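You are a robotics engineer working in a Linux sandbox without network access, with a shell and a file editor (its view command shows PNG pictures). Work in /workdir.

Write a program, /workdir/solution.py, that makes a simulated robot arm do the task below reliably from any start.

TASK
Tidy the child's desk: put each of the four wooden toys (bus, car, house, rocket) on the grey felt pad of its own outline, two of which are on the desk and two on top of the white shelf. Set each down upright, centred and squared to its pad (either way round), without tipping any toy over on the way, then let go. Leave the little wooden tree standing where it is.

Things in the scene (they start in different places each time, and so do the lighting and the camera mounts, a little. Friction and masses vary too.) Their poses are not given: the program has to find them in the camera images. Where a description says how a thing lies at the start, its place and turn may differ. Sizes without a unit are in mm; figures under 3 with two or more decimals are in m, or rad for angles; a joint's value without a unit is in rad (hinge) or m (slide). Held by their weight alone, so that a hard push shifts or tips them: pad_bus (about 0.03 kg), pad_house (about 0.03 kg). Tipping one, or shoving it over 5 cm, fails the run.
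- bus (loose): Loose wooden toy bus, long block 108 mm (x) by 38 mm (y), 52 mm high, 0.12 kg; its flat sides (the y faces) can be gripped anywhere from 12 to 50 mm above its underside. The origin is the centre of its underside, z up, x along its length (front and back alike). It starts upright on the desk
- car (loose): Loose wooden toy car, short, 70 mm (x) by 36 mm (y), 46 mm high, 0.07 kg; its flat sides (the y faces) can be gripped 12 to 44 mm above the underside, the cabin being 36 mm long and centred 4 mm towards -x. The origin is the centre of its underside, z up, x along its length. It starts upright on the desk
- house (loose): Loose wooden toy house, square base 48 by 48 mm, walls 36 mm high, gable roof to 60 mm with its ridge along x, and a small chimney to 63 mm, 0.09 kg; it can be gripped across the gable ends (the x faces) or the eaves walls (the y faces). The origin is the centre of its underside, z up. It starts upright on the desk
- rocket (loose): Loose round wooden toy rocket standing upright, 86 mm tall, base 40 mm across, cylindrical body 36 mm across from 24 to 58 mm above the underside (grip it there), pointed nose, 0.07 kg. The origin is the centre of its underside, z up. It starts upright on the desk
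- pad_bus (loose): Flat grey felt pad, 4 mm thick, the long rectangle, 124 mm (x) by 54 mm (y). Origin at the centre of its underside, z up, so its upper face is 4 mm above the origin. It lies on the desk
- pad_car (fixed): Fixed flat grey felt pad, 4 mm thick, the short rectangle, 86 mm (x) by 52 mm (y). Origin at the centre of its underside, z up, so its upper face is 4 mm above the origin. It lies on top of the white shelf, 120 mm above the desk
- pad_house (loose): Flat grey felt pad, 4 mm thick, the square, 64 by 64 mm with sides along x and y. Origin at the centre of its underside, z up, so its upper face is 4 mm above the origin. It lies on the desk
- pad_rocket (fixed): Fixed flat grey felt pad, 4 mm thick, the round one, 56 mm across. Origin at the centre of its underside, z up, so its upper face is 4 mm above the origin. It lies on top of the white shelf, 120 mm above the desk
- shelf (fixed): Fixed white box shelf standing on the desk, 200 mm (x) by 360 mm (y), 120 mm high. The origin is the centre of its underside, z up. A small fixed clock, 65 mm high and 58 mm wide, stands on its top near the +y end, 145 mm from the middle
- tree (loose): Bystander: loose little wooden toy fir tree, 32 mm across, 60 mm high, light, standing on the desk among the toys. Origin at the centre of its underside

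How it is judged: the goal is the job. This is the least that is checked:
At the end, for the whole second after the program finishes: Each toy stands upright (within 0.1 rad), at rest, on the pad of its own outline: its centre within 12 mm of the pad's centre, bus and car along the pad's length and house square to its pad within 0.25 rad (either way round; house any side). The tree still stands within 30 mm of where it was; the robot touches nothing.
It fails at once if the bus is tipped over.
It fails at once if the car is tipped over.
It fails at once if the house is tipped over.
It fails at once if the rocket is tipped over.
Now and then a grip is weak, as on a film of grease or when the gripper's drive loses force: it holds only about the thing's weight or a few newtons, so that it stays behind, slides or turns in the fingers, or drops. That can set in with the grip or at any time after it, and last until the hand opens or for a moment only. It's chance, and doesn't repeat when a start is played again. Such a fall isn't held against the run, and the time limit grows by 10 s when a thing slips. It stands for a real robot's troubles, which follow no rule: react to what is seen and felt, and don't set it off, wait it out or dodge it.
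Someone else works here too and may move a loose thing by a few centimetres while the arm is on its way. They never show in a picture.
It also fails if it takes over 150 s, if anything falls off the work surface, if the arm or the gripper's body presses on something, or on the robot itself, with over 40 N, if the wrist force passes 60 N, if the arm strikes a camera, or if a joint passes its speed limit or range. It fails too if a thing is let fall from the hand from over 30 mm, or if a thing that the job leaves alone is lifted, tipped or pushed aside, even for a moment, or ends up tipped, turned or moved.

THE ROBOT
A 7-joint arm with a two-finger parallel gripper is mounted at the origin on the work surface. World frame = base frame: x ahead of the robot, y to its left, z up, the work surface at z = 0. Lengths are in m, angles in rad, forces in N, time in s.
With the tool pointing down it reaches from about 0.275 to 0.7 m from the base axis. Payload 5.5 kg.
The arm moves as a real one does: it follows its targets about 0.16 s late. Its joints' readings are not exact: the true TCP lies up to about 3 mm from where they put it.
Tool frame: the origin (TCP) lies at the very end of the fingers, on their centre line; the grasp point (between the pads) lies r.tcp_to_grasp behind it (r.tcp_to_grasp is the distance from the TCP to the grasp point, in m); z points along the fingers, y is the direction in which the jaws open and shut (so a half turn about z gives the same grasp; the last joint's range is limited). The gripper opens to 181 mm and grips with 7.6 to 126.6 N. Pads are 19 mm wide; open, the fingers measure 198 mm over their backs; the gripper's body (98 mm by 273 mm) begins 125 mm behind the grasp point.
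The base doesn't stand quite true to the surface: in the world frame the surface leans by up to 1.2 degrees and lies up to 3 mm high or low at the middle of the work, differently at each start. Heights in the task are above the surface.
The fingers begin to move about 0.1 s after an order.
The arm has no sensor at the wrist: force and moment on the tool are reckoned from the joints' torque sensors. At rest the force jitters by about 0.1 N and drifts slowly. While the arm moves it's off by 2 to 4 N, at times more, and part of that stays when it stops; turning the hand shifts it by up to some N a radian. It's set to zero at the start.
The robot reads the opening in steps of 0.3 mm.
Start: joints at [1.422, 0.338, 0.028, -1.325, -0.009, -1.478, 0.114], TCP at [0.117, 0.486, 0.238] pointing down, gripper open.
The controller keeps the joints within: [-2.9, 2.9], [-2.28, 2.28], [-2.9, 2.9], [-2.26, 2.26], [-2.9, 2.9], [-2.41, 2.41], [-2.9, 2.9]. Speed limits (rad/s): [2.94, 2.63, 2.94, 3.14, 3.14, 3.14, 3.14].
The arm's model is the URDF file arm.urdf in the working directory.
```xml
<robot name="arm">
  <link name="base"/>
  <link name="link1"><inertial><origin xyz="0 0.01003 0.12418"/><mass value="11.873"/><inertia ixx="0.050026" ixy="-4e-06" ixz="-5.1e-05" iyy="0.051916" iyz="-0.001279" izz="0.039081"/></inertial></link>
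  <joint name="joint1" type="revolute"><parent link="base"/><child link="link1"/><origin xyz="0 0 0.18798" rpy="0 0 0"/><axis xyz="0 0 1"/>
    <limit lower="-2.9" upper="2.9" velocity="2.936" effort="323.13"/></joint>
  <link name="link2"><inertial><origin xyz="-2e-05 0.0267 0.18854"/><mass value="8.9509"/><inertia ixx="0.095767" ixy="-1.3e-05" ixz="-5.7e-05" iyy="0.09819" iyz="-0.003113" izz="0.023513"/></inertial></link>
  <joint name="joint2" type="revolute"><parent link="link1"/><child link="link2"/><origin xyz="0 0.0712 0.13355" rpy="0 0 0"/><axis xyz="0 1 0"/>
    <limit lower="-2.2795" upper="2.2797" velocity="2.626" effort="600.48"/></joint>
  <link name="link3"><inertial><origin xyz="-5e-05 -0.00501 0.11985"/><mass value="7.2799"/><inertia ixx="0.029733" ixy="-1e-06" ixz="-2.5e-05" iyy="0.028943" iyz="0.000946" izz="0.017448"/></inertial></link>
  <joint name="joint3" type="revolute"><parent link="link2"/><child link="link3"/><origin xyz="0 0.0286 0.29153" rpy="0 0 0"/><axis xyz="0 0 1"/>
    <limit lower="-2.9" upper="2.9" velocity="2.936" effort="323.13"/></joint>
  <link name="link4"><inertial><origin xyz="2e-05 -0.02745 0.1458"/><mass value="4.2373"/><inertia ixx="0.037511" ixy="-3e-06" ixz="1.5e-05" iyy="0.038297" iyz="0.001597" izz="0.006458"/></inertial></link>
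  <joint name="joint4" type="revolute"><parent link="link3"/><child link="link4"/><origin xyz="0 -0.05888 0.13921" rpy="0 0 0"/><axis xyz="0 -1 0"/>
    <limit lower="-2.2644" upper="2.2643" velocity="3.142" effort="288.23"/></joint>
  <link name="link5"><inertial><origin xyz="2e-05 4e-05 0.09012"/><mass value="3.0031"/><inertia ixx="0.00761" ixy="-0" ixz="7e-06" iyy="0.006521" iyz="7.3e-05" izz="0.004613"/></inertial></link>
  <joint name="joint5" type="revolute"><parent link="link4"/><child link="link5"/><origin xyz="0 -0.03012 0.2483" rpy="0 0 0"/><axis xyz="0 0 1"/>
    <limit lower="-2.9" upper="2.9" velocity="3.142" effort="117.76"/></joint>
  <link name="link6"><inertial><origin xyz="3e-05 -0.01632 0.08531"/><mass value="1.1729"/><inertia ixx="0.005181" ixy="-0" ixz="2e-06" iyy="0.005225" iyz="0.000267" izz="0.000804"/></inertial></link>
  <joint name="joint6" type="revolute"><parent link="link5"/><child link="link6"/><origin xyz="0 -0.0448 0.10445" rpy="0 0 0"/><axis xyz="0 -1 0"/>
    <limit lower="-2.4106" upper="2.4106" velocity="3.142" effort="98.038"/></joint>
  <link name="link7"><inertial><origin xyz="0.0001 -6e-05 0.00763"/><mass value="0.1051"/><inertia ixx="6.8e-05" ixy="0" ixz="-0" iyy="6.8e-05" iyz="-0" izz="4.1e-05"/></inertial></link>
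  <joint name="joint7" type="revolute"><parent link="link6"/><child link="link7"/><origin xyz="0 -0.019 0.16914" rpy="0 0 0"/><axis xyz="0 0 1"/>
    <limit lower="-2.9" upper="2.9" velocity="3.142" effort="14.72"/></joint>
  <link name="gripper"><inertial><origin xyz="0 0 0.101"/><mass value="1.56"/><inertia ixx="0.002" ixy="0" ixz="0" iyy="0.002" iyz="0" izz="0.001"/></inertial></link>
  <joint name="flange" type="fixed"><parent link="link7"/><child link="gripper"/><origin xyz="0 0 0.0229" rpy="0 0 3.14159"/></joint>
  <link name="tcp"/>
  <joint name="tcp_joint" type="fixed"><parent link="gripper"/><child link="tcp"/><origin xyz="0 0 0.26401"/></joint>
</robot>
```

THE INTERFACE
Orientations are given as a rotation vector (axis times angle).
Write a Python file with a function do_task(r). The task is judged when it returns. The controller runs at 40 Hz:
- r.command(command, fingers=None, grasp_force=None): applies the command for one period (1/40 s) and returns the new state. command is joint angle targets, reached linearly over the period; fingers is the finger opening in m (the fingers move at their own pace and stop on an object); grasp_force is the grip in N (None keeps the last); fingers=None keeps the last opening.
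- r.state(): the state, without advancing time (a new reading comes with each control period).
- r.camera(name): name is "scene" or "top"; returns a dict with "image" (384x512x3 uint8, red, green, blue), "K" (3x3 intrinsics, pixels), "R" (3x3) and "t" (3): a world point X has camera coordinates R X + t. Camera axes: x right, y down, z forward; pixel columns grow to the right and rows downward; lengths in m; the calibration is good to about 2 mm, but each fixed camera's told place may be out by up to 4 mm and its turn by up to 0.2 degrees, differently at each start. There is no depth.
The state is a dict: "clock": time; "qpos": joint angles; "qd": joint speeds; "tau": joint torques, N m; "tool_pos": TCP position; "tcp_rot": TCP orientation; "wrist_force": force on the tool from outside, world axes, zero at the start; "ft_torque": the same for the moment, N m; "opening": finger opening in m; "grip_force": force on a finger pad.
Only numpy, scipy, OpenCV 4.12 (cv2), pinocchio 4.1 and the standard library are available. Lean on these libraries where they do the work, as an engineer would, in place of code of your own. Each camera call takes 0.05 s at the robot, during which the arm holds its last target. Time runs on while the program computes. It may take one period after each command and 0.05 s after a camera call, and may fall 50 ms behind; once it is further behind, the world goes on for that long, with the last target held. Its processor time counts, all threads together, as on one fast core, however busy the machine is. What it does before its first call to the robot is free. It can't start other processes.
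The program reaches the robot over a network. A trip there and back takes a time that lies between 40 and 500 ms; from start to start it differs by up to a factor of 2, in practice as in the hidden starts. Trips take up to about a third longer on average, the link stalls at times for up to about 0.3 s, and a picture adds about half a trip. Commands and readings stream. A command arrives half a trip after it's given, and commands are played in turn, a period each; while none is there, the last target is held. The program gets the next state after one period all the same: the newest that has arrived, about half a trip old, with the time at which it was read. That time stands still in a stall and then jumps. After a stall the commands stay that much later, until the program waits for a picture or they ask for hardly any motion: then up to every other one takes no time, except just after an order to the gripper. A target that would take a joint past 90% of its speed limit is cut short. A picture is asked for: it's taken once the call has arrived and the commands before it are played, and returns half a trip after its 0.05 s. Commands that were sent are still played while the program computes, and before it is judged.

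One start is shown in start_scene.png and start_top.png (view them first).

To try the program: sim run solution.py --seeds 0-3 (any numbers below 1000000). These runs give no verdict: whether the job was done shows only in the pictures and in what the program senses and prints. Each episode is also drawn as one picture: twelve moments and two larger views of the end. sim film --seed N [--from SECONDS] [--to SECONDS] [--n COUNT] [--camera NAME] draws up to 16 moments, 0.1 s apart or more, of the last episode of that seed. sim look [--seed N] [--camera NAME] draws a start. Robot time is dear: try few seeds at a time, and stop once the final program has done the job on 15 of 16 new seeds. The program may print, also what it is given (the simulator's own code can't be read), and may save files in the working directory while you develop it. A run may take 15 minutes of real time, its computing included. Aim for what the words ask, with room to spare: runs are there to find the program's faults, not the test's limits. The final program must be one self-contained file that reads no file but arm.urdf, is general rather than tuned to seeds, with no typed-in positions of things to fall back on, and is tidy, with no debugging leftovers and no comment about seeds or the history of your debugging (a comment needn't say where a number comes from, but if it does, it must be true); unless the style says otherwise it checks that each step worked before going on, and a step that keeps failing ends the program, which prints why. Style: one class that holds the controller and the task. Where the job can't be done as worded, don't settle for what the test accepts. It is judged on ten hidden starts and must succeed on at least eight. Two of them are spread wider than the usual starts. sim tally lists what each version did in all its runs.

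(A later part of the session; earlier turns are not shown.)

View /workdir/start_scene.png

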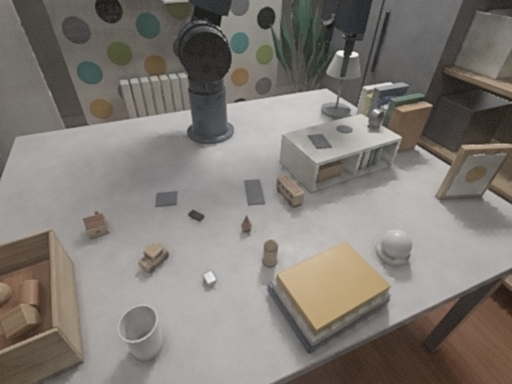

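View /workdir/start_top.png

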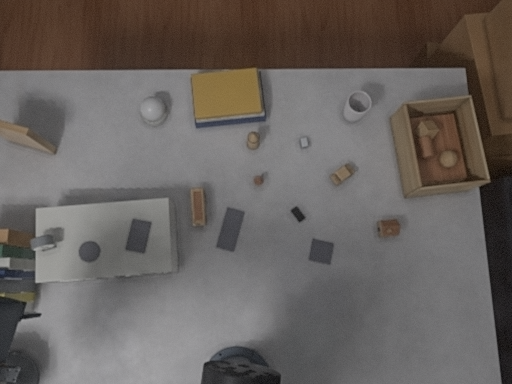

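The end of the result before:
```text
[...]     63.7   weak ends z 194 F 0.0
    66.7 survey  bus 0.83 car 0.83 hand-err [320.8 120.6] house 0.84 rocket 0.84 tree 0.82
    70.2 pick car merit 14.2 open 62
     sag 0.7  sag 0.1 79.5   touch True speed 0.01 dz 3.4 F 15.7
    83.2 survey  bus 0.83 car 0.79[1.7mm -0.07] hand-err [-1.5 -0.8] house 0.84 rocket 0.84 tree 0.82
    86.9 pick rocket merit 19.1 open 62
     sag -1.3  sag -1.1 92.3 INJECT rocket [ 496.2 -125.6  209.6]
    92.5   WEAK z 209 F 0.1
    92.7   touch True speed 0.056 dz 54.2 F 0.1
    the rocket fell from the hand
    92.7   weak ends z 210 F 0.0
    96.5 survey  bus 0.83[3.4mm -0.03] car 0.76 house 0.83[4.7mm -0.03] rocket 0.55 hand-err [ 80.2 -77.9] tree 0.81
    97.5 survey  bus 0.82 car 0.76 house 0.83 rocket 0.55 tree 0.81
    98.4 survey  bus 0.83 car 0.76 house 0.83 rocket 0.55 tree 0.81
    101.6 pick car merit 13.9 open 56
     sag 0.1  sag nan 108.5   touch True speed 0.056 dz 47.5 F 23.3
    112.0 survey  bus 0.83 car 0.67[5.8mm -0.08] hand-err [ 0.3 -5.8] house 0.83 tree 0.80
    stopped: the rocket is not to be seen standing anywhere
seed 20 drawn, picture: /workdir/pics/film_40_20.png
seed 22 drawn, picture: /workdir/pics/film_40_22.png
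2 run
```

```bash
cd /workdir; export OMP_NUM_THREADS=1 OPENBLAS_NUM_THREADS=1; python3 - <<'E'
import sys; sys.path[:0]=['dev']
from ed import Ed
e=Ed()
e.span("    def coordinates(self, T):","    def joints_for",'''    def coordinates(self, T):
        """Radius, bearing, height and twist of a hand pose that points down."""
        bearing = np.arctan2(T[1, 3], T[0, 3])
        return np.array([np.hypot(T[0, 3], T[1, 3]), bearing, T[2, 3],
                         wrap(yaw_of(T) - bearing, 2 * np.pi)])

    def hand_at(self, coordinates):
        radius, bearing, z, twist = coordinates
        return pose(yaw=bearing) @ pose([radius, 0, z], twist, roll=np.pi)

''')
e.rep(", .4 * abs(change[4]))",")"); e.rep("row[:5], row[5:]","row[:4], row[4:]"); e.rep("[0, 0, height, 0, 0]","[0, 0, height, 0]")
e.span("        readings = []\n","    # ============================================================== planning",'''        readings = [now] * 5
        for _ in range(60):
            before = self.state["clock"]
            self.step()
            if self.state["clock"] > before:
                readings.append(self.state["opening"])
            if abs(readings[-1] - now) > .002 and np.ptp(readings[-7:]) < .0004:
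                return

''')
e.rep("""        def merit(choice):
            places = [T[:3, 3] for _, T in choice if T is not None]
            apart = all(np.linalg.norm(a - b) > .03 for a, b in itertools.combinations(places, 2))
            return apart * sum(score for score, _ in choice)
""","""        def merit(choice):
            places = {name: T[:3, 3] for name, (_, T) in zip(WOOD, choice) if T is not None}
            apart = all(np.linalg.norm(a - b) > .03
                        for a, b in itertools.combinations(places.values(), 2))
            unmoved = sum(np.linalg.norm(places[name] - T[:3, 3]) < .012
                          for name, T in self.wood.items() if name in places)
            return apart * (sum(score for score, _ in choice) + .15 * unmoved)
""")
e.rep("""    def in_sight(self, name):""",'''    def lies_flat(self, name):
        """Whether a toy matches its silhouettes better on its side or end than standing."""
        T, corners = self.wood[name], np.vstack(WOOD[name].parts)
        best = 0.0
        for rest in (pose(roll=np.pi / 2), pose(pitch=np.pi / 2)):
            points = transform(rest, corners)
            rest[:3, 3] = -np.r_[points[:, :2].mean(0), points[:, 2].min()]
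            guesses = [T @ pose(yaw=yaw) @ rest for yaw in np.arange(16) * np.pi / 8]
            _, lying = self.search_toy(name, guesses, .02, self.wood)
            best = max(best, self.settle_toy(name, self.views, lying, self.wood)[0])
        return best > self.settle_toy(name, self.views, T, self.wood)[0] + .02

    def in_sight(self, name):''')
e.rep("""        if released is None:
            print(f"the {self.held.name} fell from the hand")
""","""        if released is None:
            print(f"the {self.held.name} has slipped out of the hand")
            self.fallen = self.held.name
""")
e.rep("""        self.doubted = set() ""","""        self.fallen = None            # a toy that has left the hand since the last survey
        self.doubted = set() """)
e.rep("""        self.find_toys()
        self.map_clutter()
""","""        self.find_toys()
        self.map_clutter()
        fallen, self.fallen = self.fallen, None
        if fallen in self.wood and self.lies_flat(fallen):
            raise RuntimeError(f"the {fallen} has fallen over")
""")
e.rep('''"""The first toy in the usual order with ample room at both ends, or else the best."""
        merits = {}
        for name in names:''','''"""The next toy: one with room at both ends, desk before shelf, far pad before near."""
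        merits = {}
        for name in sorted(names, key=lambda n: (PADS[n].level, -self.pads[n][1, 3])):''')
e.rep("""            todo = [name for name in TOYS
                    if name in self.wood and not self.is_placed(name, tries[name] < 3)]
""","""            time_left = TIME_LIMIT - self.state["clock"]
            todo = [name for name in TOYS if name in self.wood
                    and not self.is_placed(name, tries[name] < 3 and time_left > 3 * TRIP_TIME)]
""")
e.rep("""if self.state["clock"] > TIME_LIMIT - TRIP_TIME:""","if time_left < TRIP_TIME:")
e.rep("150.0, 20.0","150.0, 15.0")
e.rep("""            if missing and looks < 2:
                looks += 1
""","""            looks = looks + 1 if missing else 0
            if looks > 2:
                raise RuntimeError(f"the {missing[0]} is not to be seen standing anywhere")
""")
e.rep("""            elif todo:
""","""            if todo:
""")
e.rep("""            elif missing:
                raise RuntimeError(f"the {missing[0]} is not to be seen standing anywhere")
            else:
                return
""","""            elif not missing:
                return
""")
e.save()
open('dev/inj_misc.py','w').write('''
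_pl=DeskTidier.place
def _place(s,name):
    if PADS[name].level==0:
        a=np.random.rand()*6.28; s.pads[name]=pose([.02*np.cos(a),.02*np.sin(a),0])@s.pads[name]; _p(s,'pad belief shifted',a)
    return _pl(s,name)
DeskTidier.place=_place
WOOD['bus'].grips=WOOD['bus'].grips[1:]; WOOD['car'].grips=WOOD['car'].grips[1:]
''')
E
cat > dev/lie.py <<'E'
import sys,glob; sys.path[:0]=['.','dev']
import show,numpy as np,solution as S,time
N=len(glob.glob('dev/runs/*'))
for k in range(6,N):
    L=show.load(k); pics=L['pics']; idx=[i for i,p in enumerate(pics) if p[0]=='top']; out=[]
    for i in ([idx[1],idx[-1]] if k<N-2 else idx[1:]):
        t,v=show.mk(pics[i+1]); t.views=[show.mk(pics[i])[1],v]
        A=np.array([[1,T[0,3]-.51,T[1,3]] for T in t.pads.values()]); t.plane=np.linalg.lstsq(A,[T[2,3]-.002-S.PADS[n].level for n,T in t.pads.items()],rcond=None)[0]
        f=t.find_toys(); out.append(' '.join(n[0]+('-' if n not in t.wood else 'L' if t.lies_flat(n) else 'u') for n in S.TOYS))
    print(k,out)
E
python3 dev/lie.py;  python3 dev/mk.py dev/inj_misc.py;  sim run dev/traced.py --seeds 12,35
```

```text
6 ['bu hu cu ru', 'bu hu cu ru']
7 ['bu hu cu ru', 'bu hu cu ru']
8 ['bu hu cu ru', 'bu hu cu ru']
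9 ['bu hu cu ru', 'bu hu cu ru']
10 ['bu hu cu ru', 'bu hu cu ru']
11 ['bu hu cu ru', 'bu hu cu ru']
12 ['bu hu cu ru', 'bu hu cu ru']
13 ['bu hu cu ru', 'bu hu cu ru']
14 ['bu hu cu ru', 'bu hu cu ru']
15 ['bu hu cu ru', 'bu hu cu ru']
16 ['bu hu cu ru', 'bu hu cu ru']
17 ['bu hu cu ru', 'bu hu cu ru']
18 ['bu hu cu ru', 'bu hu cu ru']
19 ['bu hu cu ru', 'bu hu cu ru']
20 ['bL hu cu ru', 'bL hu cu ru', 'bL hu cu ru', 'bL hu cu ru', 'bL hu cu ru']
21 ['bu hu cu ru', 'bu hu cu ru', 'bu hu cu ru', 'bu hu cu ru', 'bu hu cu ru', 'bu hu cu ru', 'bu hu cu r-', 'bu hu cu r-', 'bu hu cu r-', 'bu hu cu r-']
seed 12: ran (73.93 s, 3.97 s of it while the program computed)
  peaks (forces smoothed over 0.04 s; joint_speed as a share of its limit): {'wrist_N': 30.72, 'joint_speed': 0.54}
  printed:
    0.3 survey  bus 0.88 car 0.87 house 0.89 rocket 0.87 tree 0.82
    5.4 pick house merit 17.2 open 74
     sag -1.7  sag -2.6 9.1 pad belief shifted 5.286784245630458
    the house's pad has been moved
    14.0   touch True speed 0.01 dz 3.6 F 5.8
    19.2 survey  bus 0.89 car 0.87 house 0.88[1.2mm 0.01] hand-err [-0.4  1.1] rocket 0.89 tree 0.83
    22.9 pick rocket merit 19.2 open 62
     sag -1.5  sag -2.4 33.3   touch True speed 0.01 dz 1.5 F 9.0
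    37.6 survey  bus 0.89 car 0.87 house 0.88[1.3mm 0.01] rocket 0.81[2.5mm 0.00] hand-err [ 2.5 -0.4] tree 0.82
    40.6 pick bus merit 3.1 open 134
     sag -0.1  sag -0.2 43.8 pad belief shifted 2.944519085871014
    the bus's pad has been moved
    50.6   touch True speed 0.01 dz 6.4 F 4.6
    54.8 survey  bus 0.85[1.2mm -0.02] hand-err [1.  0.7] car 0.87 house 0.88 rocket 0.81 tree 0.82
    58.2 pick car merit 2.5 open 96
     sag -0.3  sag -1.6 67.6   touch True speed 0.01 dz 1.2 F 9.5
    72.0 survey  bus 0.85 car 0.86[1.1mm 0.00] hand-err [ 0.1 -1.1] house 0.88 rocket 0.81 tree 0.82
    all four toys stand on their pads
seed 35: ran (84.06 s, 4.37 s of it while the program computed)
  peaks (forces smoothed over 0.04 s; joint_speed as a share of its limit): {'wrist_N': 29.62, 'joint_speed': 0.54}; upsets: ['bus was moved 22 mm at 9.4 s']
  printed:
    0.3 survey  bus 0.86 car 0.82 house 0.88 rocket 0.84 tree 0.79
    4.7 pick house merit 17.6 open 74
     sag 0.1  sag -2.4 8.3 pad belief shifted 5.770488998645547
    the house's pad has been moved
    13.7   touch True speed 0.01 dz 0.3 F 27.5
    18.2 survey  bus 0.86 car 0.83 house 0.86[2.8mm -0.03] hand-err [-2.1  1.9] rocket 0.84 tree 0.79
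    21.4 pick rocket merit 19.5 open 62
     sag 0.8  sag -0.6 30.4   touch True speed 0.01 dz 1.2 F 12.8
    34.5 survey  bus 0.86 car 0.83 house 0.86[2.8mm -0.03] rocket 0.82[1.1mm 0.00] hand-err [-1.  -0.4] tree 0.79
    38.3 pick bus merit 5.3 open 134
     sag 0.5 41.9   WEAK z 68 F 0.0
     sag 39.5 the bus slipped on being lifted
    42.0   touch True speed 0.056 dz 41.5 F -0.7
    the bus has slipped out of the hand
    42.1   weak ends z 68 F 0.0
    46.5 survey  bus 0.86 hand-err [ 96.3 180.2] car 0.82 house 0.86 rocket 0.82 tree 0.79
    50.5 pick bus merit 5.2 open 134
     sag 0.7  sag 0.1 53.8 pad belief shifted 4.9008376834191125
    the bus's pad has been moved
    59.9   touch True speed 0.01 dz 1.2 F 10.1
    64.6 survey  bus 0.83[1.0mm 0.01] hand-err [-0.2 -1. ] car 0.83 house 0.86 rocket 0.82 tree 0.79
    68.1 pick car merit 0.3 open 96
     sag -3.6  sag -6.8 77.7   touch True speed 0.01 dz 2.2 F 5.5
    82.2 survey  bus 0.83 car 0.84[2.4mm 0.01] hand-err [-2.3  0.6] house 0.86 rocket 0.82 tree 0.78
    all four toys stand on their pads
seed 12 drawn, picture: /workdir/pics/film_42_12.png
seed 35 drawn, picture: /workdir/pics/film_42_35.png
2 run
```

```bash
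cd /workdir; python3 - <<'E'
import sys; sys.path[:0]=['dev']
from ed import Ed
e=Ed()
e.span('''            self.look("scene")
            before = dict(self.wood)''',"    def standoff",'''            moved, lost = self.recheck(T)
            if name in lost:
                return None
            if not moved:
                return grasp
        return None

    def recheck(self, T):
        """Take a fresh look at the things near a hand pose; return the moved and the lost."""
        self.look("scene")
        if self.held:
            self.wood[self.held.name] = self.hand() @ self.held.pose
        before = dict(self.wood)
        near = [n for n in before if np.linalg.norm(before[n][:2, 3] - T[:2, 3]) < .16
                and not (self.held and n == self.held.name)]
        lost = [n for n in near if self.in_sight(n) and not self.track_toy(n)]
        return [n for n in near if self.wood[n] is not before[n]], lost

''')
e.rep("""            self.look("scene")
            if not self.track_pad(name):
                break
""","""            moved, _ = self.recheck(T)
            if not (self.track_pad(name) or moved):
                break
""")
e.rep("release=grasp.opening)","release=grasp.opening, origin=T)")
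e.rep("T = self.wood[name] @ np.linalg.inv(self.held.pose)","T = self.held.origin")
e.rep("key=lambda n: (PADS[n].level, -self.pads[n][1, 3])):","key=lambda n: (1, -self.pads[n][1, 3]) if PADS[n].level else (0, 0)):")
e.save()
E
cat solution.py; awk 'length>100{print FILENAME": "FNR": "length}' solution.py
```

```bash
cd /workdir; sed -n '330,620p' solution.py
```

```text
"""Tidy the desk: stand each wooden toy on the felt pad of its own outline.

Toys are found by fitting solid models to wood-coloured silhouettes, pads and shelf by
their edges.  The task is a loop: survey the desk with the arm parked, move one toy that
is not on its pad, survey again.  Poses are 4x4 matrices in the base frame, in m and rad.
"""
import itertools
from types import SimpleNamespace

import cv2
import numpy as np
import pinocchio as pin
from scipy.ndimage import gaussian_filter1d, map_coordinates, maximum_filter1d
from scipy.optimize import least_squares, minimize
from scipy.special import expit


# ------------------------------------------------------------------ geometry
def rectangle(length, width):
    return np.array([[1, 1], [-1, 1], [-1, -1], [1, -1]]) * [length / 2, width / 2]


def circle(diameter, n=16):
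    a = np.arange(n) * 2 * np.pi / n
    return np.c_[np.cos(a), np.sin(a)] * diameter / 2


def solid(*layers):
    """Corners of a convex solid, from (outline, height) layers."""
    return np.vstack([np.c_[outline, np.full(len(outline), z)] for outline, z in layers])


def prism(outline, bottom, top):
    return solid((outline, bottom), (outline, top))


def pose(position=(0, 0, 0), yaw=0.0, pitch=0.0, roll=0.0):
    T = np.eye(4)
    T[:3, :3], T[:3, 3] = pin.rpy.rpyToMatrix(roll, pitch, yaw), position
    return T


def yaw_of(T):
    return np.arctan2(T[1, 0], T[0, 0])


def wrap(angle, period):
    return (angle + period / 2) % period - period / 2


def transform(T, points):
    return points @ T[:3, :3].T + T[:3, 3]


def project(P, points):
    h = transform(P, np.asarray(points))
    return h[..., :2] / h[..., 2:]


def backproject(P, pixel, z):
    h = np.linalg.solve(np.c_[P[:, :2], P[:, 2] * z + P[:, 3]], [*pixel, 1.0])
    return h[:2] / h[2]


def hull(points):
    return points[cv2.convexHull(points.astype(np.float32), returnPoints=False)[:, 0]]


def normals(polygon):
    edge = np.roll(polygon, -1, axis=0) - polygon
    return edge[:, ::-1] * [1, -1] / (np.linalg.norm(edge, axis=1, keepdims=True) + 1e-12)


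def outside(polygon, points):
    """How far each point lies outside a convex polygon (negative inside)."""
    n = normals(polygon)
    return (n @ points.T - (n * polygon).sum(1)[:, None]).max(0)


def gap(a, b):
    """Separation of two convex polygons (negative when they overlap)."""
    return max((q @ normals(p).T - (normals(p) * p).sum(1)).min(0).max()
               for p, q in ((a, b), (b, a)))


def footprint(T, outline):
    return hull(transform(T, solid((outline, 0)))[:, :2])


def rim(outline, step=0.003):
    """Evenly spaced points along an outline, and their outward normals."""
    points, out = [], []
    for a, b, n in zip(outline, np.roll(outline, -1, axis=0), normals(outline)):
        count = max(1, round(np.linalg.norm(b - a) / step))
        points.append(a + (b - a) * (np.arange(count)[:, None] + 0.5) / count)
        out.append(np.tile(n, (count, 1)))
    return solid((np.vstack(points), 0)), solid((np.vstack(out), 0))


def paint(image, polygon, value=1):
    cv2.fillConvexPoly(image, np.round(hull(polygon) * 16).astype(np.int32), value, shift=4)


def disc(radius):
    return cv2.getStructuringElement(cv2.MORPH_ELLIPSE, (2 * radius + 1, 2 * radius + 1))


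# ------------------------------------------------------------------ the things
# parts: convex solids; turns: yaws to try in a search; period: yaws that suit the pad alike;
# tip: fingertip height for the grasp; grips: (hand yaw on the toy, width, penalty).
WOOD = {
    "bus": SimpleNamespace(
        parts=[prism(rectangle(.108, .038), .005, .051)],
        turns=np.arange(12) * np.pi / 12, period=np.pi, tip=.024, shifts=(0, -.012, .012, -.024, .024),
        grips=[(0, .038, 0), (np.pi / 2, .108, .014)]),
    "car": SimpleNamespace(
        parts=[prism(rectangle(.070, .036), .005, .026),
               prism(rectangle(.036, .034) - [.004, 0], .026, .046)],
        turns=np.arange(18) * np.pi / 9, period=np.pi, tip=.018, shifts=(0, -.008, .008),
        grips=[(0, .036, 0), (np.pi / 2, .070, .016)]),
    "house": SimpleNamespace(
        parts=[solid((rectangle(.048, .048), 0), (rectangle(.048, .048), .036),
                     (rectangle(.048, .001), .060))],
        turns=np.arange(12) * np.pi / 12, period=np.pi / 2, tip=.020, shifts=(0,),
        grips=[(0, .048, .002), (np.pi / 2, .048, 0)]),
    "rocket": SimpleNamespace(
        parts=[prism(circle(.040), 0, .010),
               solid((circle(.036), .010), (circle(.036), .060), (circle(.004, 4), .086))],
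        turns=[0.0], period=np.pi / 12, tip=.033, shifts=(0,),
        grips=[(k * np.pi / 12, .036, 0) for k in range(12)]),
    "tree": SimpleNamespace(
        parts=[prism(circle(.022), 0, .015), solid((circle(.032), .015), (circle(.002, 4), .060))],
        turns=[0.0]),
}
TOYS = ("bus", "house", "car", "rocket")
SHELF, SHELF_HEIGHT, PAD_HEIGHT = rectangle(.200, .360), .120, .004
CLOCK, CLOCK_HEIGHT = circle(.075) + [0, .145], .065
PADS = {
    "bus": SimpleNamespace(outline=rectangle(.124, .054), level=0.0,
                           turns=np.arange(30) * np.pi / 30),
    "house": SimpleNamespace(outline=rectangle(.064, .064), level=0.0,
                             turns=np.arange(10) * np.pi / 20),
    "car": SimpleNamespace(outline=rectangle(.086, .052), level=SHELF_HEIGHT,
                           turns=np.arange(24) * np.pi / 24),
    "rocket": SimpleNamespace(outline=circle(.056, 24), level=SHELF_HEIGHT, turns=[0.0]),
}

# ------------------------------------------------------------------ the robot
DT = 1 / 40
FINGER_WIDTH, FINGER_THICKNESS = .019, .0085
BODY, BODY_ABOVE_TIP = rectangle(.098, .273), .125
LINK_RADIUS = .11            # generous, for masking the arm out of pictures
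MAX_TWIST = 2.4              # hand yaw against the arm's bearing, within joint 7's range
MAX_JOINT_SPEED = 1.7
SHOULDER_HEIGHT, WRIST_TO_TIP, ARM_SPAN = .3215, .456, .775    # span with the elbow just bent
FREE_SPEED, CARRY_SPEED, NEAR_SPEED, TOUCH_SPEED = .6, .25, .08, .010
TOUCH_FORCE, KNOCK_FORCE = 3.5, 9.0    # rises that count as contact, creeping and moving
SQUEEZE = .008               # how far the fingers are told to close beyond a toy's sides
GRIP_FORCE = 14.0            # light, so that a toy slides in the pads before a touch gets hard
WORK_RADII = (.22, .80)      # where things are looked for

# ------------------------------------------------------------------ the task
CELL = .003                  # cell size of the plan-view edge maps
MIN_TOY_SCORE, GOOD_TOY_SCORE = .66, .74    # overlap of model and silhouettes
MIN_PAD_SCORE, GOOD_PAD_SCORE = .50, .58    # share of the outline that shows as an edge
PLACE_TOLERANCE, TURN_TOLERANCE = .006, .12
MAX_TRIES = 5
HOVER = .05                  # above a pad, for a last look at it
MIN_CLEARANCE = .001
HEADROOM = .025              # above whatever the hand passes over
CLUTTER_HEIGHT = .085        # allowed everywhere for things that have no model
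TIME_LIMIT, TRIP_TIME = 150.0, 15.0


class DeskTidier:
    def __init__(self, robot):
        cv2.setNumThreads(1)
        self.robot = robot
        self.model = pin.buildModelFromUrdf("arm.urdf")
        self.data = self.model.createData()
        self.tcp = self.model.getFrameId("tcp")
        self.plane = np.zeros(3)      # desk height at the middle of the work, and its slopes
        self.camera_error = {"top": np.zeros(6), "scene": np.zeros(6)}
        self.offset = np.zeros(3)     # where the cameras see the hand, less where the arm puts it
        self.wood, self.pads, self.shelf = {}, {}, None
        self.views, self.clutter = [], None
        self.held = None              # name, width and pose in the hand of the gripped toy
        self.state = robot.state()
        self.q = np.array(self.state["qpos"])
        self.park = self.hand()
        self.target = self.coordinates(self.park)
        self.opening = float(self.state["opening"])
        self.fallen = None            # a toy that has left the hand since the last survey
        self.doubted = set()          # toys already put back once for seeming to slide

    # ============================================================== pictures
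    def desk_height(self, xy, plane=None):
        a, b, c = self.plane if plane is None else plane
        return a + b * (xy[0] - np.mean(WORK_RADII)) + c * xy[1]

    def standing(self, xy, yaw, level):
        """Pose of a thing that stands `level` above the desk."""
        return pose([xy[0], xy[1], self.desk_height(xy) + level], yaw)

    def level_of(self, T):
        return T[2, 3] - self.desk_height(T[:2, 3])

    def projection(self, view, error=None):
        error = self.camera_error[view.name] if error is None else error
        return view.K @ pin.exp3(error[:3]) @ np.c_[view.R, view.t + error[3:]] @ pose(self.offset)

    def look(self, *names):
        self.settle()
        shots = [(name, self.robot.camera(name)) for name in names]
        self.state = self.robot.state()
        self.views = [self.develop(name, shot) for name, shot in shots]

    def develop(self, name, shot):
        """Turn a picture into maps of wood, brightness, and what the arm hides."""
        view = SimpleNamespace(name=name, **{key: np.array(shot[key]) for key in "KRt"})
        view.P = self.projection(view)
        image = np.asarray(shot["image"], np.float32)
        view.hidden = self.arm_mask(view, image.shape[:2])
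        view.grey = np.log(cv2.GaussianBlur(image.mean(2), (0, 0), .7) + 5)

        # Red against blue, less the colour cast of the desk, does not change in shadows.
        total = image[..., 0] + image[..., 2] + 10
        tint = (image[..., 0] - image[..., 2]) / total
        work = np.zeros(tint.shape, np.uint8)
        paint(work, project(view.P, solid((rectangle(.4, .8) + [np.mean(WORK_RADII), 0], 0))))
        tint -= np.median(tint[(work > 0) & ~view.hidden])
        warmth = tint * total
        peak = cv2.dilate(cv2.blur(warmth, (3, 3)), np.ones((5, 5)))
        wood = np.maximum(warmth / np.maximum(peak, 1), (tint - .05) / .1)
        gate = (cv2.dilate(cv2.medianBlur(tint, 3), np.ones((3, 3))) - .035) / .025
        view.wood = np.clip(wood, 0, 1) * np.clip(gate, 0, 1)

        # Wood-coloured areas thicker than any toy are furniture.
        mask = (view.wood > .5).astype(np.uint8)
        thick = cv2.distanceTransform(mask, cv2.DIST_L2, 3) > (17 if name == "top" else 24)
        reach = cv2.distanceTransform((~thick).astype(np.uint8), cv2.DIST_L2, 3)
        view.furniture = (reach < (24 if name == "top" else 31)) & (view.wood > .1)
        view.no_edge = view.hidden | (cv2.dilate(mask, disc(2)) > 0)
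        return view

    def arm_mask(self, view, shape):
        T, opening = self.hand(), self.state["opening"]
        finger = rectangle(FINGER_WIDTH + .008, FINGER_THICKNESS + .008)
        solids = [prism(finger + [0, side * (opening + FINGER_THICKNESS) / 2], -BODY_ABOVE_TIP, .004)
                  for side in (-1, 1)]
        solids += [prism(rectangle(.04, opening + .1), -.14, -.12),    # finger carriages
                   prism(rectangle(.07, .28), -.27, -.133)]            # housing
        solids = [transform(T, points) for points in solids]
        joints = [self.data.oMi[i].translation for i in range(1, 8)]
        ball = solid((circle(2 * LINK_RADIUS), 0)) @ view.R
        solids += [np.vstack([a + ball, b + ball]) for a, b in zip(joints, joints[1:])]
        mask = np.zeros(shape, np.uint8)
        for points in solids:
            paint(mask, project(view.P, points))
        return mask > 0

    # ============================================================== pads and shelf
    def edge_field(self, view, centre, size, level):
        """Plan view of a level about a centre: the brightness gradient, saturated."""
        n = round(size / CELL / 2)
        x, y = np.meshgrid(*(c + CELL * np.arange(-n, n + 1) for c in centre))
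        uv = project(view.P, np.dstack([x, y, self.desk_height((x, y)) + level])).astype(np.float32)
        grey = cv2.remap(view.grey, uv, None, cv2.INTER_LINEAR, borderMode=cv2.BORDER_REPLICATE)
        usable = cv2.remap((~view.no_edge).astype(np.float32), uv, None, cv2.INTER_LINEAR)
        usable *= np.hypot(x, y) < WORK_RADII[1]
        field = np.dstack([cv2.Sobel(grey, -1, 1, 0), cv2.Sobel(grey, -1, 0, 1)]) / 8
        return field * (usable / np.hypot(np.linalg.norm(field, axis=2), .03))[..., None]

    def search_pad(self, name, views, centre, size):
        """Best match of a pad's outline, dark inside, in a square about a centre."""
        pad = PADS[name]
        level = pad.level + PAD_HEIGHT / 2
        field = np.mean([self.edge_field(v, centre, size, level) for v in views], axis=0)
        points, out = rim(pad.outline, CELL / 2)
        n = int(np.linalg.norm(points, axis=1).max() / CELL) + 1
        best = (-np.inf, None)
        for yaw in pad.turns:
            T = pose(yaw=yaw)
            cells = np.round(transform(T, points)[:, :2] / CELL).astype(int) + n
            template = np.zeros((2 * n + 1, 2 * n + 1, 2), np.float32)
            np.add.at(template, (cells[:, 1], cells[:, 0]), transform(T, out)[:, :2] / len(points))
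            match = cv2.matchTemplate(field, template, cv2.TM_CCORR)
            _, score, _, cell = cv2.minMaxLoc(match)
            if score > best[0]:
                xy = centre + (np.array(cell) - len(match) // 2) * CELL
                best = (score, self.standing(xy, yaw, level))
        return best

    def fit_pad(self, name, views, T):
        """Slide and turn a pad's outline onto its edges."""
        points, out = rim(PADS[name].outline)
        probes = np.vstack([points + .002 * out, points - .002 * out])
        weights = []
        for view in views:
            uv = project(view.P @ T, points)
            weights.append(map_coordinates(~view.no_edge, uv.T[::-1], order=0))

        def moved(x):
            return T @ pose([x[0], x[1], 0], x[2] * 20)

        def cost(x):
            total = 0.0
            for view, weight in zip(views, weights):
                uv = project(view.P @ moved(x), probes)
                bright, dark = np.split(map_coordinates(view.grey, uv.T[::-1], order=1), 2)
                total -= weight @ np.tanh((bright - dark) / .4)
            return total

        start = np.vstack([np.zeros(3), .002 * np.eye(3)])
        return moved(minimize(cost, start[0], method="Nelder-Mead",
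                              options=dict(initial_simplex=start, xatol=1e-4, fatol=1)).x)

    def track_pad(self, name):
        """Follow a loose pad if it is clearly seen somewhere else; say whether it has moved."""
        old, across = self.pads[name], 2 * np.linalg.norm(PADS[name].outline[0])
        stayed, _ = self.search_pad(name, self.views, old[:2, 3], across + .014)
        score, T = self.search_pad(name, self.views, old[:2, 3], across + .13)
        moved = score > max(GOOD_PAD_SCORE, stayed + .08)
        if moved:
            self.pads[name] = self.fit_pad(name, self.views, T)
< truncated lines 326-677 >
..., 2))]
        ticks = np.arange(1, np.ceil(times[-1]) + 1)
        rows = np.transpose([np.interp(ticks, times, column) for column in np.c_[path, joints].T])
        for row in rows:
            self.target, self.q = row[:4], row[4:]
            self.step()
            if stop and stop():
                return True
        return False

    def settle(self, stop=None):
        """Wait until the arm has caught up with its target."""
        for _ in range(40):
            self.step()
            behind = np.linalg.norm(self.state["tool_pos"] - self.hand_at(self.target)[:3, 3])
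            if behind < .0012 and np.abs(self.state["qd"]).max() < .03:
                return
            if self.dropped() or (stop and stop()):
                return

    def rise(self, height, stop=None):
        return self.move([self.target + [0, 0, height, 0]], 1.5 * NEAR_SPEED, stop)

    def set_fingers(self, opening):
        """Move the fingers gently, and wait until they stand still."""
        now = self.state["opening"]
        for self.opening in np.linspace(now, opening, int(abs(opening - now) / (.07 * DT)) + 2):
            self.step()
        readings = [now] * 5
        for _ in range(60):
            before = self.state["clock"]
            self.step()
            if self.state["clock"] > before:
                readings.append(self.state["opening"])
            if abs(readings[-1] - now) > .002 and np.ptp(readings[-7:]) < .0004:
                return

    # ============================================================== planning
    def obstacles(self, ignore=None):
        """(footprint, top height) of the things that the hand must keep clear of."""
        solids = [transform(self.shelf, prism(SHELF, 0, SHELF_HEIGHT)),
                  transform(self.shelf, prism(CLOCK, 0, SHELF_HEIGHT + CLOCK_HEIGHT))]
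        solids += [transform(T, np.vstack(WOOD[name].parts))
                   for name, T in self.wood.items() if name != ignore]
        return [(hull(points[:, :2]), points[:, 2].max()) for points in solids]

    def travel(self, T):
        """Go up, across and down to a hand pose, as low as the things on the way allow."""
        goal, name = self.coordinates(T), self.held and self.held.name
        width, hang = self.opening / 2 + .015, 0.0
        if self.held:
            load = transform(self.held.pose, np.vstack(WOOD[name].parts))
            width, hang = np.linalg.norm(load[:, :2], axis=1).max(), load[:, 2].max()
        way = np.array([self.hand_at(c)[:2, 3] for c in np.linspace(self.target, goal, 40)])
        height = max(self.target[2], goal[2])
        if np.linalg.norm(way[-1] - way[0]) > .02 or abs(goal[3] - self.target[3]) > .3:
            height = max(height, self.desk_height(way.T).max() + CLUTTER_HEIGHT + hang)
            for outline, top in self.obstacles(name):
                distance = outside(outline, way).min()
                if distance < width + .02:
                    height = max(height, top + hang + HEADROOM)
                elif distance < np.linalg.norm(BODY[0]) + .02:
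                    height = max(height, top - BODY_ABOVE_TIP + HEADROOM)
        up, over = self.target.copy(), goal.copy()
        up[2] = over[2] = height
        if self.held:
            self.move([up, over, goal], CARRY_SPEED, stop=self.dropped)
        else:
            self.move([up, over, goal], FREE_SPEED)

    def room(self, T, opening, obstacles):
        """The open hand's least clearance at a pose, and a cost for clutter under its fingers."""
        finger = rim(rectangle(FINGER_WIDTH, FINGER_THICKNESS), .005)[0]
        tips = np.vstack([finger + [0, side * (opening + FINGER_THICKNESS) / 2, 0] for side in (-1, 1)])
        body = rim(BODY, .015)[0] - [0, 0, BODY_ABOVE_TIP]
        points = transform(T, np.vstack([tips, body]))
        clearance = .02
        for outline, top in obstacles:
            low = points[points[:, 2] < top + .008]
            if len(low):
                clearance = min(clearance, outside(outline, low[:, :2]).min())
        P, clutter = self.clutter
        marks = map_coordinates(clutter, project(P, transform(T, tips)).T[::-1], order=1).max()
        return clearance, .012 * marks

    def plan_grasp(self, name):
        """The grasp with the most room around the open fingers, or None if none fits."""
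        toy, obstacles, plans = WOOD[name], self.obstacles(name), []
        for (yaw, width, penalty), spare, shift in itertools.product(
                toy.grips, (.013, .010, .007), toy.shifts):
            T = self.wood[name] @ pose(yaw=yaw) @ pose([shift, 0, toy.tip], roll=np.pi)
            if abs(self.coordinates(T)[3]) > np.pi / 2:
                T = T @ pose(yaw=np.pi)
            clearance, cost = self.room(T, width + 2 * spare, obstacles)
            cost += penalty + .25 * abs(shift) + .0005 * abs(self.coordinates(T)[3])
            if clearance > MIN_CLEARANCE and (penalty < .01 or shift == 0):
                plans.append(SimpleNamespace(hand=T, width=width, opening=width + 2 * spare,
                                             merit=min(clearance, spare + .004) + .2 * spare - cost))
        return max(plans, key=lambda plan: plan.merit, default=None)

    def plan_placing(self, name, in_hand, width):
        """The way to stand a held toy on its pad with the most room, or None if none fits."""
        pad, obstacles, plans = self.pads[name], self.obstacles(name), []
        base = hull(transform(pad, np.vstack(WOOD[name].parts))[:, :2])
        if any(gap(base, outline) < 0 and top > pad[2, 3] + .01 for outline, top in obstacles):
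            return None
        for turn, spare in itertools.product(np.arange(0, 2 * np.pi - 1e-6, WOOD[name].period),
                                             (.010, .007)):
            T = pad @ pose([0, 0, PAD_HEIGHT / 2], turn) @ np.linalg.inv(in_hand)
            twist = self.coordinates(T)[3]
            clearance, cost = self.room(T, width + 2 * spare, obstacles)
            cost += .002 * abs(twist - self.target[3])
            if clearance > MIN_CLEARANCE and abs(twist) < MAX_TWIST:
                plans.append(SimpleNamespace(hand=T, opening=width + 2 * spare,
                                             merit=min(clearance, spare + .004) + .2 * spare - cost))
        return max(plans, key=lambda plan: plan.merit, default=None)

    # ============================================================== picking and placing
    def dropped(self):
        return bool(self.held) and self.state["opening"] < self.held.width - SQUEEZE / 2

    def weak(self):
        return self.state["grip_force"] < GRIP_FORCE / 2

    def approach(self, name):
        """Hover over a toy until a fresh picture shows that the grasp holds good; return it."""
        for _ in range(MAX_TRIES):
            grasp = self.plan_grasp(name)
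            if grasp is None:
                return None
            T, self.opening = grasp.hand, grasp.opening
            self.travel(pose([0, 0, self.standoff(name, T)]) @ T)
            moved, lost = self.recheck(T)
            if name in lost:
                return None
            if not moved:
                return grasp
        return None

    def recheck(self, T):
        """Take a fresh look at the things near a hand pose; return the moved and the lost."""
        self.look("scene")
        if self.held:
            self.wood[self.held.name] = self.hand() @ self.held.pose
        before = dict(self.wood)
        near = [n for n in before if np.linalg.norm(before[n][:2, 3] - T[:2, 3]) < .16
                and not (self.held and n == self.held.name)]
        lost = [n for n in near if self.in_sight(n) and not self.track_toy(n)]
        return [n for n in near if self.wood[n] is not before[n]], lost

    def standoff(self, name, T):
        """How far above a grasp the fingertips are clear of the toy."""
        return transform(self.wood[name], np.vstack(WOOD[name].parts))[:, 2].max() + .02 - T[2, 3]

    def pick(self, name):
        """Grip and lift a toy; say whether it sits well in the hand."""
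        grasp = self.approach(name)
        if grasp is None:
            print(f"things have changed around the {name}")
            return False
        T, standoff = grasp.hand, self.standoff(name, grasp.hand)
        if self.lower(T, NEAR_SPEED, KNOCK_FORCE):
            print(f"the fingers touched something beside the {name}")
            self.rise(standoff)
            return False
        self.set_fingers(grasp.width - SQUEEZE)
        in_hand = np.linalg.inv(T) @ self.wood[name]
        in_hand[1, 3] = 0.0           # closing centres the toy between the jaws
        self.held = SimpleNamespace(name=name, width=self.state["opening"], pose=in_hand,
                                    release=grasp.opening, origin=T)
        if abs(self.held.width - grasp.width) > SQUEEZE / 2:
            print(f"the fingers did not close on the sides of the {name}")
            self.let_go()
            return False
        before = self.sag()
        if self.weak():
            print(f"the grip on the {name} is weak")
            self.let_go()
            return False
        if not self.rise(standoff, stop=self.weak):
            slid = self.sag() - before > .007 and name not in self.doubted
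            if not (slid or self.weak()):
                return True
            self.doubted.add(name)
        print(f"the {name} slipped on being lifted")
        self.set_down(T)
        return False

    def sag(self):
        """How far below its seat the held toy appears to be; NaN if it cannot be made out."""
        self.look("scene")
        hand, name = self.hand(), self.held.name
        fits = []
        for start in (0, .015):
            score, x = self.fit_toy(name, self.views,
                                    lambda x: hand @ pose([0, 0, start + x[0]]) @ self.held.pose,
                                    [.005], self.wood)
            fits.append((score, start + x[0]))
        score, sag = max(fits)
        return sag if score > MIN_TOY_SCORE else np.nan

    def place(self, name):
        """Carry the held toy to its pad and stand it there; return the hand's pose at release."""
        for _ in range(MAX_TRIES):
            plan = self.plan_placing(name, self.held.pose, self.held.width)
            if plan is None:
                print(f"the {name}'s pad is blocked: putting the {name} back")
                T = self.held.origin
                self.travel(pose([0, 0, HOVER]) @ T)
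                break
            T, self.held.release = plan.hand, plan.opening
            self.travel(pose([0, 0, HOVER]) @ T)
            self.settle()
            if self.dropped() or PADS[name].level > 0:
                break
            moved, _ = self.recheck(T)
            if not (self.track_pad(name) or moved):
                break
        return self.set_down(T)

    def lower(self, T, speed, force):
        """Go down to a hand pose; say whether a touch or a drop stopped the hand first."""
        forces = [self.state["wrist_force"][2]] * 16

        def touched():
            forces.append(self.state["wrist_force"][2])
            return forces[-1] - np.median(forces[-16:]) > force or self.dropped()

        if self.dropped() or self.move([self.coordinates(T)], speed, stop=touched):
            return True
        self.settle(stop=touched)
        return touched()

    def set_down(self, T):
        """Lower the held toy until it touches, at about a hand pose, and let go.

        Returns the hand's pose at release, or None if the toy fell.
        """
        if not self.lower(pose([0, 0, .009]) @ T, .7 * NEAR_SPEED, KNOCK_FORCE):
            self.lower(pose([0, 0, -.007]) @ T, TOUCH_SPEED, TOUCH_FORCE)
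        released = None if self.dropped() else self.hand()
        if released is None:
            print(f"the {self.held.name} has slipped out of the hand")
            self.fallen = self.held.name
        self.let_go()
        return released

    def let_go(self):
        """Open the fingers and draw them up clear of the toy."""
        held, fell = self.held, self.dropped()
        self.held = None
        self.wood[held.name] = self.hand() @ held.pose
        if fell:
            self.opening = held.release
        else:
            self.set_fingers(held.release)
        self.rise(self.standoff(held.name, self.hand()))

    # ============================================================== the task
    def is_placed(self, name, strict):
        slack = 1 if strict else 1.6
        return self.same_place(name, self.wood[name], self.pads[name],
                               slack * PLACE_TOLERANCE, slack * TURN_TOLERANCE)

    def choose(self, names):
        """The next toy: one with room at both ends, desk before shelf, far pad before near."""
        merits = {}
        for name in sorted(names, key=lambda n: (1, -self.pads[n][1, 3]) if PADS[n].level else (0, 0)):
            grasp = self.plan_grasp(name)
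            placing = grasp and self.plan_placing(
                name, np.linalg.inv(grasp.hand) @ self.wood[name], grasp.width)
            if placing:
                merits[name] = min(grasp.merit, placing.merit, .006)
        if not merits:
            raise RuntimeError(f"there is no room for the fingers at the {names[0]} or its pad")
        return max(merits, key=merits.get)

    def run(self):
        self.first_survey()
        tries, looks = dict.fromkeys(TOYS, 0), 0
        while True:
            name = released = None
            missing = [name for name in TOYS if name not in self.wood]
            time_left = TIME_LIMIT - self.state["clock"]
            todo = [name for name in TOYS if name in self.wood
                    and not self.is_placed(name, tries[name] < 3 and time_left > 3 * TRIP_TIME)]
            looks = looks + 1 if missing else 0
            if looks > 2:
                raise RuntimeError(f"the {missing[0]} is not to be seen standing anywhere")
            if todo:
                name = self.choose(todo)
                tries[name] += 1
                if tries[name] > MAX_TRIES:
                    raise RuntimeError(f"the {name} is not on its pad after {MAX_TRIES} tries")
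                if time_left < TRIP_TIME:
                    raise RuntimeError(f"there is no time left for the {name}")
                released = self.place(name) if self.pick(name) else None
                self.travel(self.park)
            elif not missing:
                return
            self.survey()
            if released is not None and name in self.wood:
                self.register(name, released)


def do_task(r):
    try:
        DeskTidier(r).run()
        print("all four toys stand on their pads")
    except RuntimeError as reason:
        print(f"stopped: {reason}")
solution.py: 114: 103
solution.py: 249: 101
solution.py: 339: 101
solution.py: 750: 104
solution.py: 774: 101
solution.py: 791: 101
solution.py: 944: 103
```

```text
        """The best outline of the shelf's top that holds both of its pads."""
        a, b = sorted((self.pads[n][:2, 3] for n in ("car", "rocket")), key=lambda p: p[1])
        centre, guess = (a + b) / 2, np.arctan2(*(b - a)[::-1]) - np.pi / 2
        fields = [self.edge_field(view, centre, .62, SHELF_HEIGHT) for view in self.views]
        n, (w, h) = len(fields[0]) // 2, np.round(SHELF[0] / CELL).astype(int)
        best = (-np.inf, None)
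        for yaw in guess + np.arange(-.9, .9, .025):
            turn = pose(yaw=yaw)[:2, :2]
            warp = cv2.getRotationMatrix2D((n, n), np.degrees(yaw), 1)
            square = [cv2.warpAffine(f, warp, f.shape[:2]) @ turn.astype(np.float32) for f in fields]
            sides = sum(np.sqrt(abs(cv2.blur(f[..., 0], (1, h)))) for f in square)
            ends = sum(np.sqrt(abs(cv2.blur(f[..., 1], (w, 1)))) for f in square)
            sides, ends = cv2.blur(sides, (1, h)), cv2.blur(ends, (w, 1))
            score = (np.roll(sides, w, 1) + np.roll(sides, -w, 1)
                     + np.roll(ends, h, 0) + np.roll(ends, -h, 0))
            i, j = np.maximum((SHELF[0] - .026 - abs((b - a) @ turn) / 2) / CELL, 0).astype(int)
            _, value, _, cell = cv2.minMaxLoc(score[n - j:n + j + 1, n - i:n + i + 1])
            if value > best[0]:
                xy = centre + turn @ (np.array(cell) - [i, j]) * CELL
                best = (value, self.standing(xy, yaw, 0))
        self.shelf = best[1]

    # ============================================================== toys
    def outlines(self, name, view, T):
        return [project(view.P @ T, part) for part in WOOD[name].parts]

    def behind_shelf(self, view, T):
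        sides = footprint(self.shelf, SHELF)
        n, eye = normals(sides), -view.t @ view.R
        edge = (n * sides).sum(1)
        facing = n @ eye[:2] > edge
        return self.level_of(T) < SHELF_HEIGHT / 2 and all((n @ T[:2, 3] < edge)[facing])

    def unknown(self, name, view, at, others):
        """Pixels that say nothing about a toy at a pose: arm, furniture, the other toys."""
        mask = np.zeros(view.wood.shape, np.uint8)
        if self.behind_shelf(view, at):
            paint(mask, project(view.P @ self.shelf, prism(SHELF, 0, SHELF_HEIGHT)))
        for other, T in others.items():
            if other != name:
                for outline in self.outlines(other, view, T):
                    paint(mask, outline)
        return view.hidden | view.furniture | (cv2.dilate(mask, disc(2)) > 0)

    def search_toy(self, name, guesses, radius, others):
        """Best of some guessed poses, each shifted by up to `radius` over its level."""
        steps = np.arange(-radius, radius + 1e-6, .002)
        shifts = np.array([[x, y, 0] for x in steps for y in steps])
        spans = []
        for view in self.views:
            here = project(view.P, guesses[0][:3, 3])
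            moves = np.round(project(view.P, guesses[0][:3, 3] + shifts) - here).astype(int)
            corners = np.vstack([o for T in guesses for o in self.outlines(name, view, T)])
            low = np.floor(corners.min(0)).astype(int) - 5
            size = np.ceil(corners.max(0)).astype(int) + 6 - low
            evidence = np.where(self.unknown(name, view, guesses[0], others), 0, view.wood - .5)
            origin, extent = low + moves.min(0), size + np.ptp(moves, axis=0)
            window = cv2.warpAffine(evidence.astype(np.float32),
                                    np.c_[np.eye(2), -origin], tuple(extent.tolist()))
            spans.append((view, low, size, window, moves - moves.min(0)))
        best = (-np.inf, None)
        for T in guesses:
            score = 0.0
            for view, low, size, window, moves in spans:
                inside = np.zeros(size[::-1], np.float32)
                for outline in self.outlines(name, view, T):
                    paint(inside, outline - low)
                ring = cv2.dilate(inside, disc(4)) - inside
                match = cv2.matchTemplate(window, inside / inside.sum() - ring / ring.sum(),
                                          cv2.TM_CCORR)
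                score = score + match[moves[:, 1], moves[:, 0]] / len(spans)
            if score.max() > best[0]:
                best = (score.max(), pose(shifts[score.argmax()]) @ T)
        return best

    def fit_toy(self, name, views, moved, spread, others):
        """Fit the pose moved(x) to the silhouettes; `spread` is how far x may be expected to go.

        Returns the overlap of model and silhouettes (0 to 1) and x.
        """
        spread, samples = np.array(spread), []
        for view in views:
            near = np.zeros(view.wood.shape, np.uint8)
            for outline in self.outlines(name, view, moved(0 * spread)):
                paint(near, outline)
            unknown = self.unknown(name, view, moved(0 * spread), others)
            v, u = np.nonzero((cv2.dilate(near, disc(6)) > 0) & ~unknown)
            samples.append((view, np.c_[u, v].astype(float), view.wood[v, u]))
        seen = np.concatenate([wood for _, _, wood in samples])

        def drawn(x):
            T = moved(x * spread)
            return np.concatenate([
                expit(-np.min([outside(hull(o), uv) for o in self.outlines(name, view, T)], 0) / .7)
                for view, uv, _ in samples])

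        x = least_squares(lambda x: np.r_[drawn(x) - seen, x / 2], 0 * spread,
                          loss="soft_l1", f_scale=.3, ftol=2e-3, max_nfev=12).x
        model = drawn(x)
        return np.minimum(model, seen).sum() / (np.maximum(model, seen).sum() + 5), x * spread

    def settle_toy(self, name, views, T, others):
        """Fit the place and yaw of a toy that rests on a level surface."""
        def moved(x):
            return pose(T[:3, 3] + [x[0], x[1], 0], x[2]) @ pose(-T[:3, 3]) @ T

        score, x = self.fit_toy(name, views, moved, [.01, .01, .3], others)
        return score, moved(x)

    def support(self, xy, level):
        """The level at a point on the desk or shelf, counting a pad that lies there."""
        on_pad = any(PADS[n].level == level
                     and outside(footprint(T, PADS[n].outline), xy[None])[0] < 0
                     for n, T in self.pads.items())
        return level + PAD_HEIGHT * on_pad

    def guesses(self, name, xy, level):
        return [self.standing(xy, yaw, self.support(xy, level)) for yaw in WOOD[name].turns]

    def blobs(self):
        """(place, level, radius) of the toy-sized patches of wood in the top view."""
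        top = self.views[0]
        mask = ((top.wood > .5) & ~top.furniture & ~top.hidden).astype(np.uint8)
        _, _, stats, centres = cv2.connectedComponentsWithStats(
            cv2.morphologyEx(mask, cv2.MORPH_OPEN, disc(2)))
        for (_, _, w, h, area), pixel in zip(stats[1:], centres[1:]):
            on_shelf, on_desk = (backproject(top.P, pixel, z + .03) for z in (SHELF_HEIGHT, 0))
            beyond = outside(footprint(self.shelf, SHELF), np.array([on_shelf, on_desk]))
            for xy, level, possible in ((on_shelf, SHELF_HEIGHT, beyond[0] < 0),
                                        (on_desk, 0.0, beyond[1] > 0)):
                if possible and 40 < area < 3000 and WORK_RADII[0] < np.hypot(*xy) < WORK_RADII[1]:
                    yield xy, level, np.clip(.0015 * max(w, h) - .01, .016, .12)

    def find_toys(self):
        """Give each toy and the tree its own patch of wood, for the best match in all."""
        blobs = list(self.blobs())
        options = {}
        for name in WOOD:
            found = [self.search_toy(name, self.guesses(name, xy, level), radius, {})
                     for xy, level, radius in blobs]
            found.sort(key=lambda option: -option[0])
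            options[name] = [self.settle_toy(name, self.views, T, {})
                             for score, T in found[:3] if score > found[0][0] - .15]
            options[name].append((0.0, None))

        def merit(choice):
            places = {name: T[:3, 3] for name, (_, T) in zip(WOOD, choice) if T is not None}
            apart = all(np.linalg.norm(a - b) > .03
                        for a, b in itertools.combinations(places.values(), 2))
            unmoved = sum(np.linalg.norm(places[name] - T[:3, 3]) < .012
                          for name, T in self.wood.items() if name in places)
            return apart * (sum(score for score, _ in choice) + .15 * unmoved)

        choice = max(itertools.product(*options.values()), key=merit)
        found = {name: T for name, (_, T) in zip(WOOD, choice) if T is not None}
        fits = {name: self.settle_toy(name, self.views, T, found) for name, T in found.items()}
        self.wood = {name: T for name, (score, T) in fits.items()
                     if score > (MIN_TOY_SCORE if name in TOYS else .5)}
        return fits

    def lies_flat(self, name):
        """Whether a toy matches its silhouettes better on its side or end than standing."""
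        T, corners = self.wood[name], np.vstack(WOOD[name].parts)
        best = 0.0
        for rest in (pose(roll=np.pi / 2), pose(pitch=np.pi / 2)):
            points = transform(rest, corners)
            rest[:3, 3] = -np.r_[points[:, :2].mean(0), points[:, 2].min()]
            guesses = [T @ pose(yaw=yaw) @ rest for yaw in np.arange(16) * np.pi / 8]
            _, lying = self.search_toy(name, guesses, .02, self.wood)
            best = max(best, self.settle_toy(name, self.views, lying, self.wood)[0])
        return best > self.settle_toy(name, self.views, T, self.wood)[0] + .02

    def in_sight(self, name):
        """Whether enough of a toy's known place is open to the last picture to tell."""
        view, T = self.views[-1], self.wood[name]
        mask = np.zeros(view.wood.shape, np.uint8)
        paint(mask, np.vstack(self.outlines(name, view, T)))
        return mask.any() and self.unknown(name, view, T, self.wood)[mask > 0].mean() < .5

    def track_toy(self, name):
        """Follow a toy if it is clearly seen somewhere else; say whether its place is known."""
        old = self.wood[name]
        stayed, _ = self.fit_toy(name, self.views, lambda x: old, [1.0], self.wood)
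        guesses = [old @ pose(yaw=yaw) for yaw in WOOD[name].turns]
        _, T = self.search_toy(name, guesses, .07, self.wood)
        score, T = self.settle_toy(name, self.views, T, self.wood)
        if score > max(MIN_TOY_SCORE, stayed + .08):
            self.wood[name] = T
            print(f"the {name} has been moved")
            return True
        return stayed > .5

    # ============================================================== the whole scene
    def calibrate(self, sightings):
        """Correct the cameras and the desk plane so that both views agree.

        A sighting is a point's estimated position in each view, at a known level.
        """
        pixels = np.array([[project(v.P, p) for v, p in zip(self.views, s)] for s in sightings])
        points = np.array([s[0] for s in sightings])
        levels = points[:, 2] - self.desk_height(points.T)
        spread = np.array(([.0018] * 3 + [.002] * 3) * 2 + [.002, .01, .01])

        def misfit(x):
            errors, xy = x[:15] * spread, points[:, :2] + x[15:].reshape(-1, 2) / 1000
            moved = np.c_[xy, self.desk_height(xy.T, errors[12:]) + levels]
            seen = [project(self.projection(view, errors[6 * i:6 * i + 6]), moved) - pixels[:, i]
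                    for i, view in enumerate(self.views)]
            return np.r_[np.ravel(seen) / .35, x[:15]]

        errors = least_squares(misfit, np.zeros(15 + 2 * len(points)), loss="soft_l1",
                               f_scale=2, ftol=1e-3).x[:15] * spread
        before, self.plane = self.plane, errors[12:]
        for i, view in enumerate(self.views):
            self.camera_error[view.name] = errors[6 * i:6 * i + 6]
            view.P = self.projection(view)
        for T in [*self.pads.values(), *self.wood.values()]:
            T[2, 3] += self.desk_height(T[:2, 3]) - self.desk_height(T[:2, 3], before)

    def pad_sightings(self):
        top, scene = self.views
        sightings = []
        for name, T in self.pads.items():
            size = 2 * np.linalg.norm(PADS[name].outline[0]) + .06
            score, other = self.search_pad(name, [scene], T[:2, 3], size)
            if score > MIN_PAD_SCORE:
                sightings.append([self.fit_pad(name, [top], T)[:3, 3],
                                  self.fit_pad(name, [scene], other)[:3, 3]])
        if len(sightings) < 2:
            raise RuntimeError("the two cameras do not agree on the pads")
        return sightings

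    def first_survey(self):
        """Find everything from scratch and calibrate the cameras on it."""
        self.look("top", "scene")
        top = self.views[0]
        for name in PADS:
            if name == "rocket":
                score, T = self.search_pad(name, [top], self.pads["car"][:2, 3], .6)
            else:
                score, T = self.search_pad(name, [top], np.array([np.mean(WORK_RADII), 0]), 1.3)
            if score < MIN_PAD_SCORE:
                raise RuntimeError(f"the {name}'s pad is not to be seen")
            self.pads[name] = self.fit_pad(name, [top], T)
        self.calibrate(self.pad_sightings())
        self.find_shelf()
        self.find_toys()
        sightings = self.pad_sightings()
        for name, T in self.wood.items():
            fits = [self.settle_toy(name, [view], T, self.wood) for view in self.views]
            if min(score for score, _ in fits) > GOOD_TOY_SCORE:
                sightings.append([T[:3, 3] + [0, 0, .025] for _, T in fits])
        self.calibrate(sightings)
        self.pads = {name: self.fit_pad(name, self.views, T) for name, T in self.pads.items()}
        self.wood = {name: self.settle_toy(name, self.views, T, self.wood)[1]
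                     for name, T in self.wood.items()}
        self.map_clutter()

    def survey(self):
        self.look("top", "scene")
        for name in PADS:
            if PADS[name].level == 0:
                self.track_pad(name)
        self.find_toys()
        self.map_clutter()
        fallen, self.fallen = self.fallen, None
        if fallen in self.wood and self.lies_flat(fallen):
            raise RuntimeError(f"the {fallen} has fallen over")

    def register(self, name, released):
        """A toy was let go midway between the jaws: shift the cameras' world to agree."""
        jaws = released[:3, 1]
        error = jaws @ (self.wood[name] - released)[:3, 3]
        if abs(error) < .012:
            shift = .6 * error * jaws
            self.offset = self.offset + shift
            for T in [*self.pads.values(), *self.wood.values(), self.shelf]:
                T[:3, 3] -= shift

    def map_clutter(self):
        """Mark what is neither bare desk nor a known thing in the top view."""
        top = self.views[0]
        known = np.zeros(top.wood.shape, np.uint8)
        for name, T in self.wood.items():
            paint(known, np.vstack(self.outlines(name, top, T)))
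        for name, T in self.pads.items():
            paint(known, project(top.P @ T, solid((PADS[name].outline, 0))))
        contrast = cv2.morphologyEx(top.grey, cv2.MORPH_GRADIENT, disc(1))
        marks = ((contrast > .12) | (top.wood > .5)) & (cv2.dilate(known, disc(3)) == 0)
        self.clutter = (top.P, cv2.blur(marks.astype(np.float32), (9, 9)))
```

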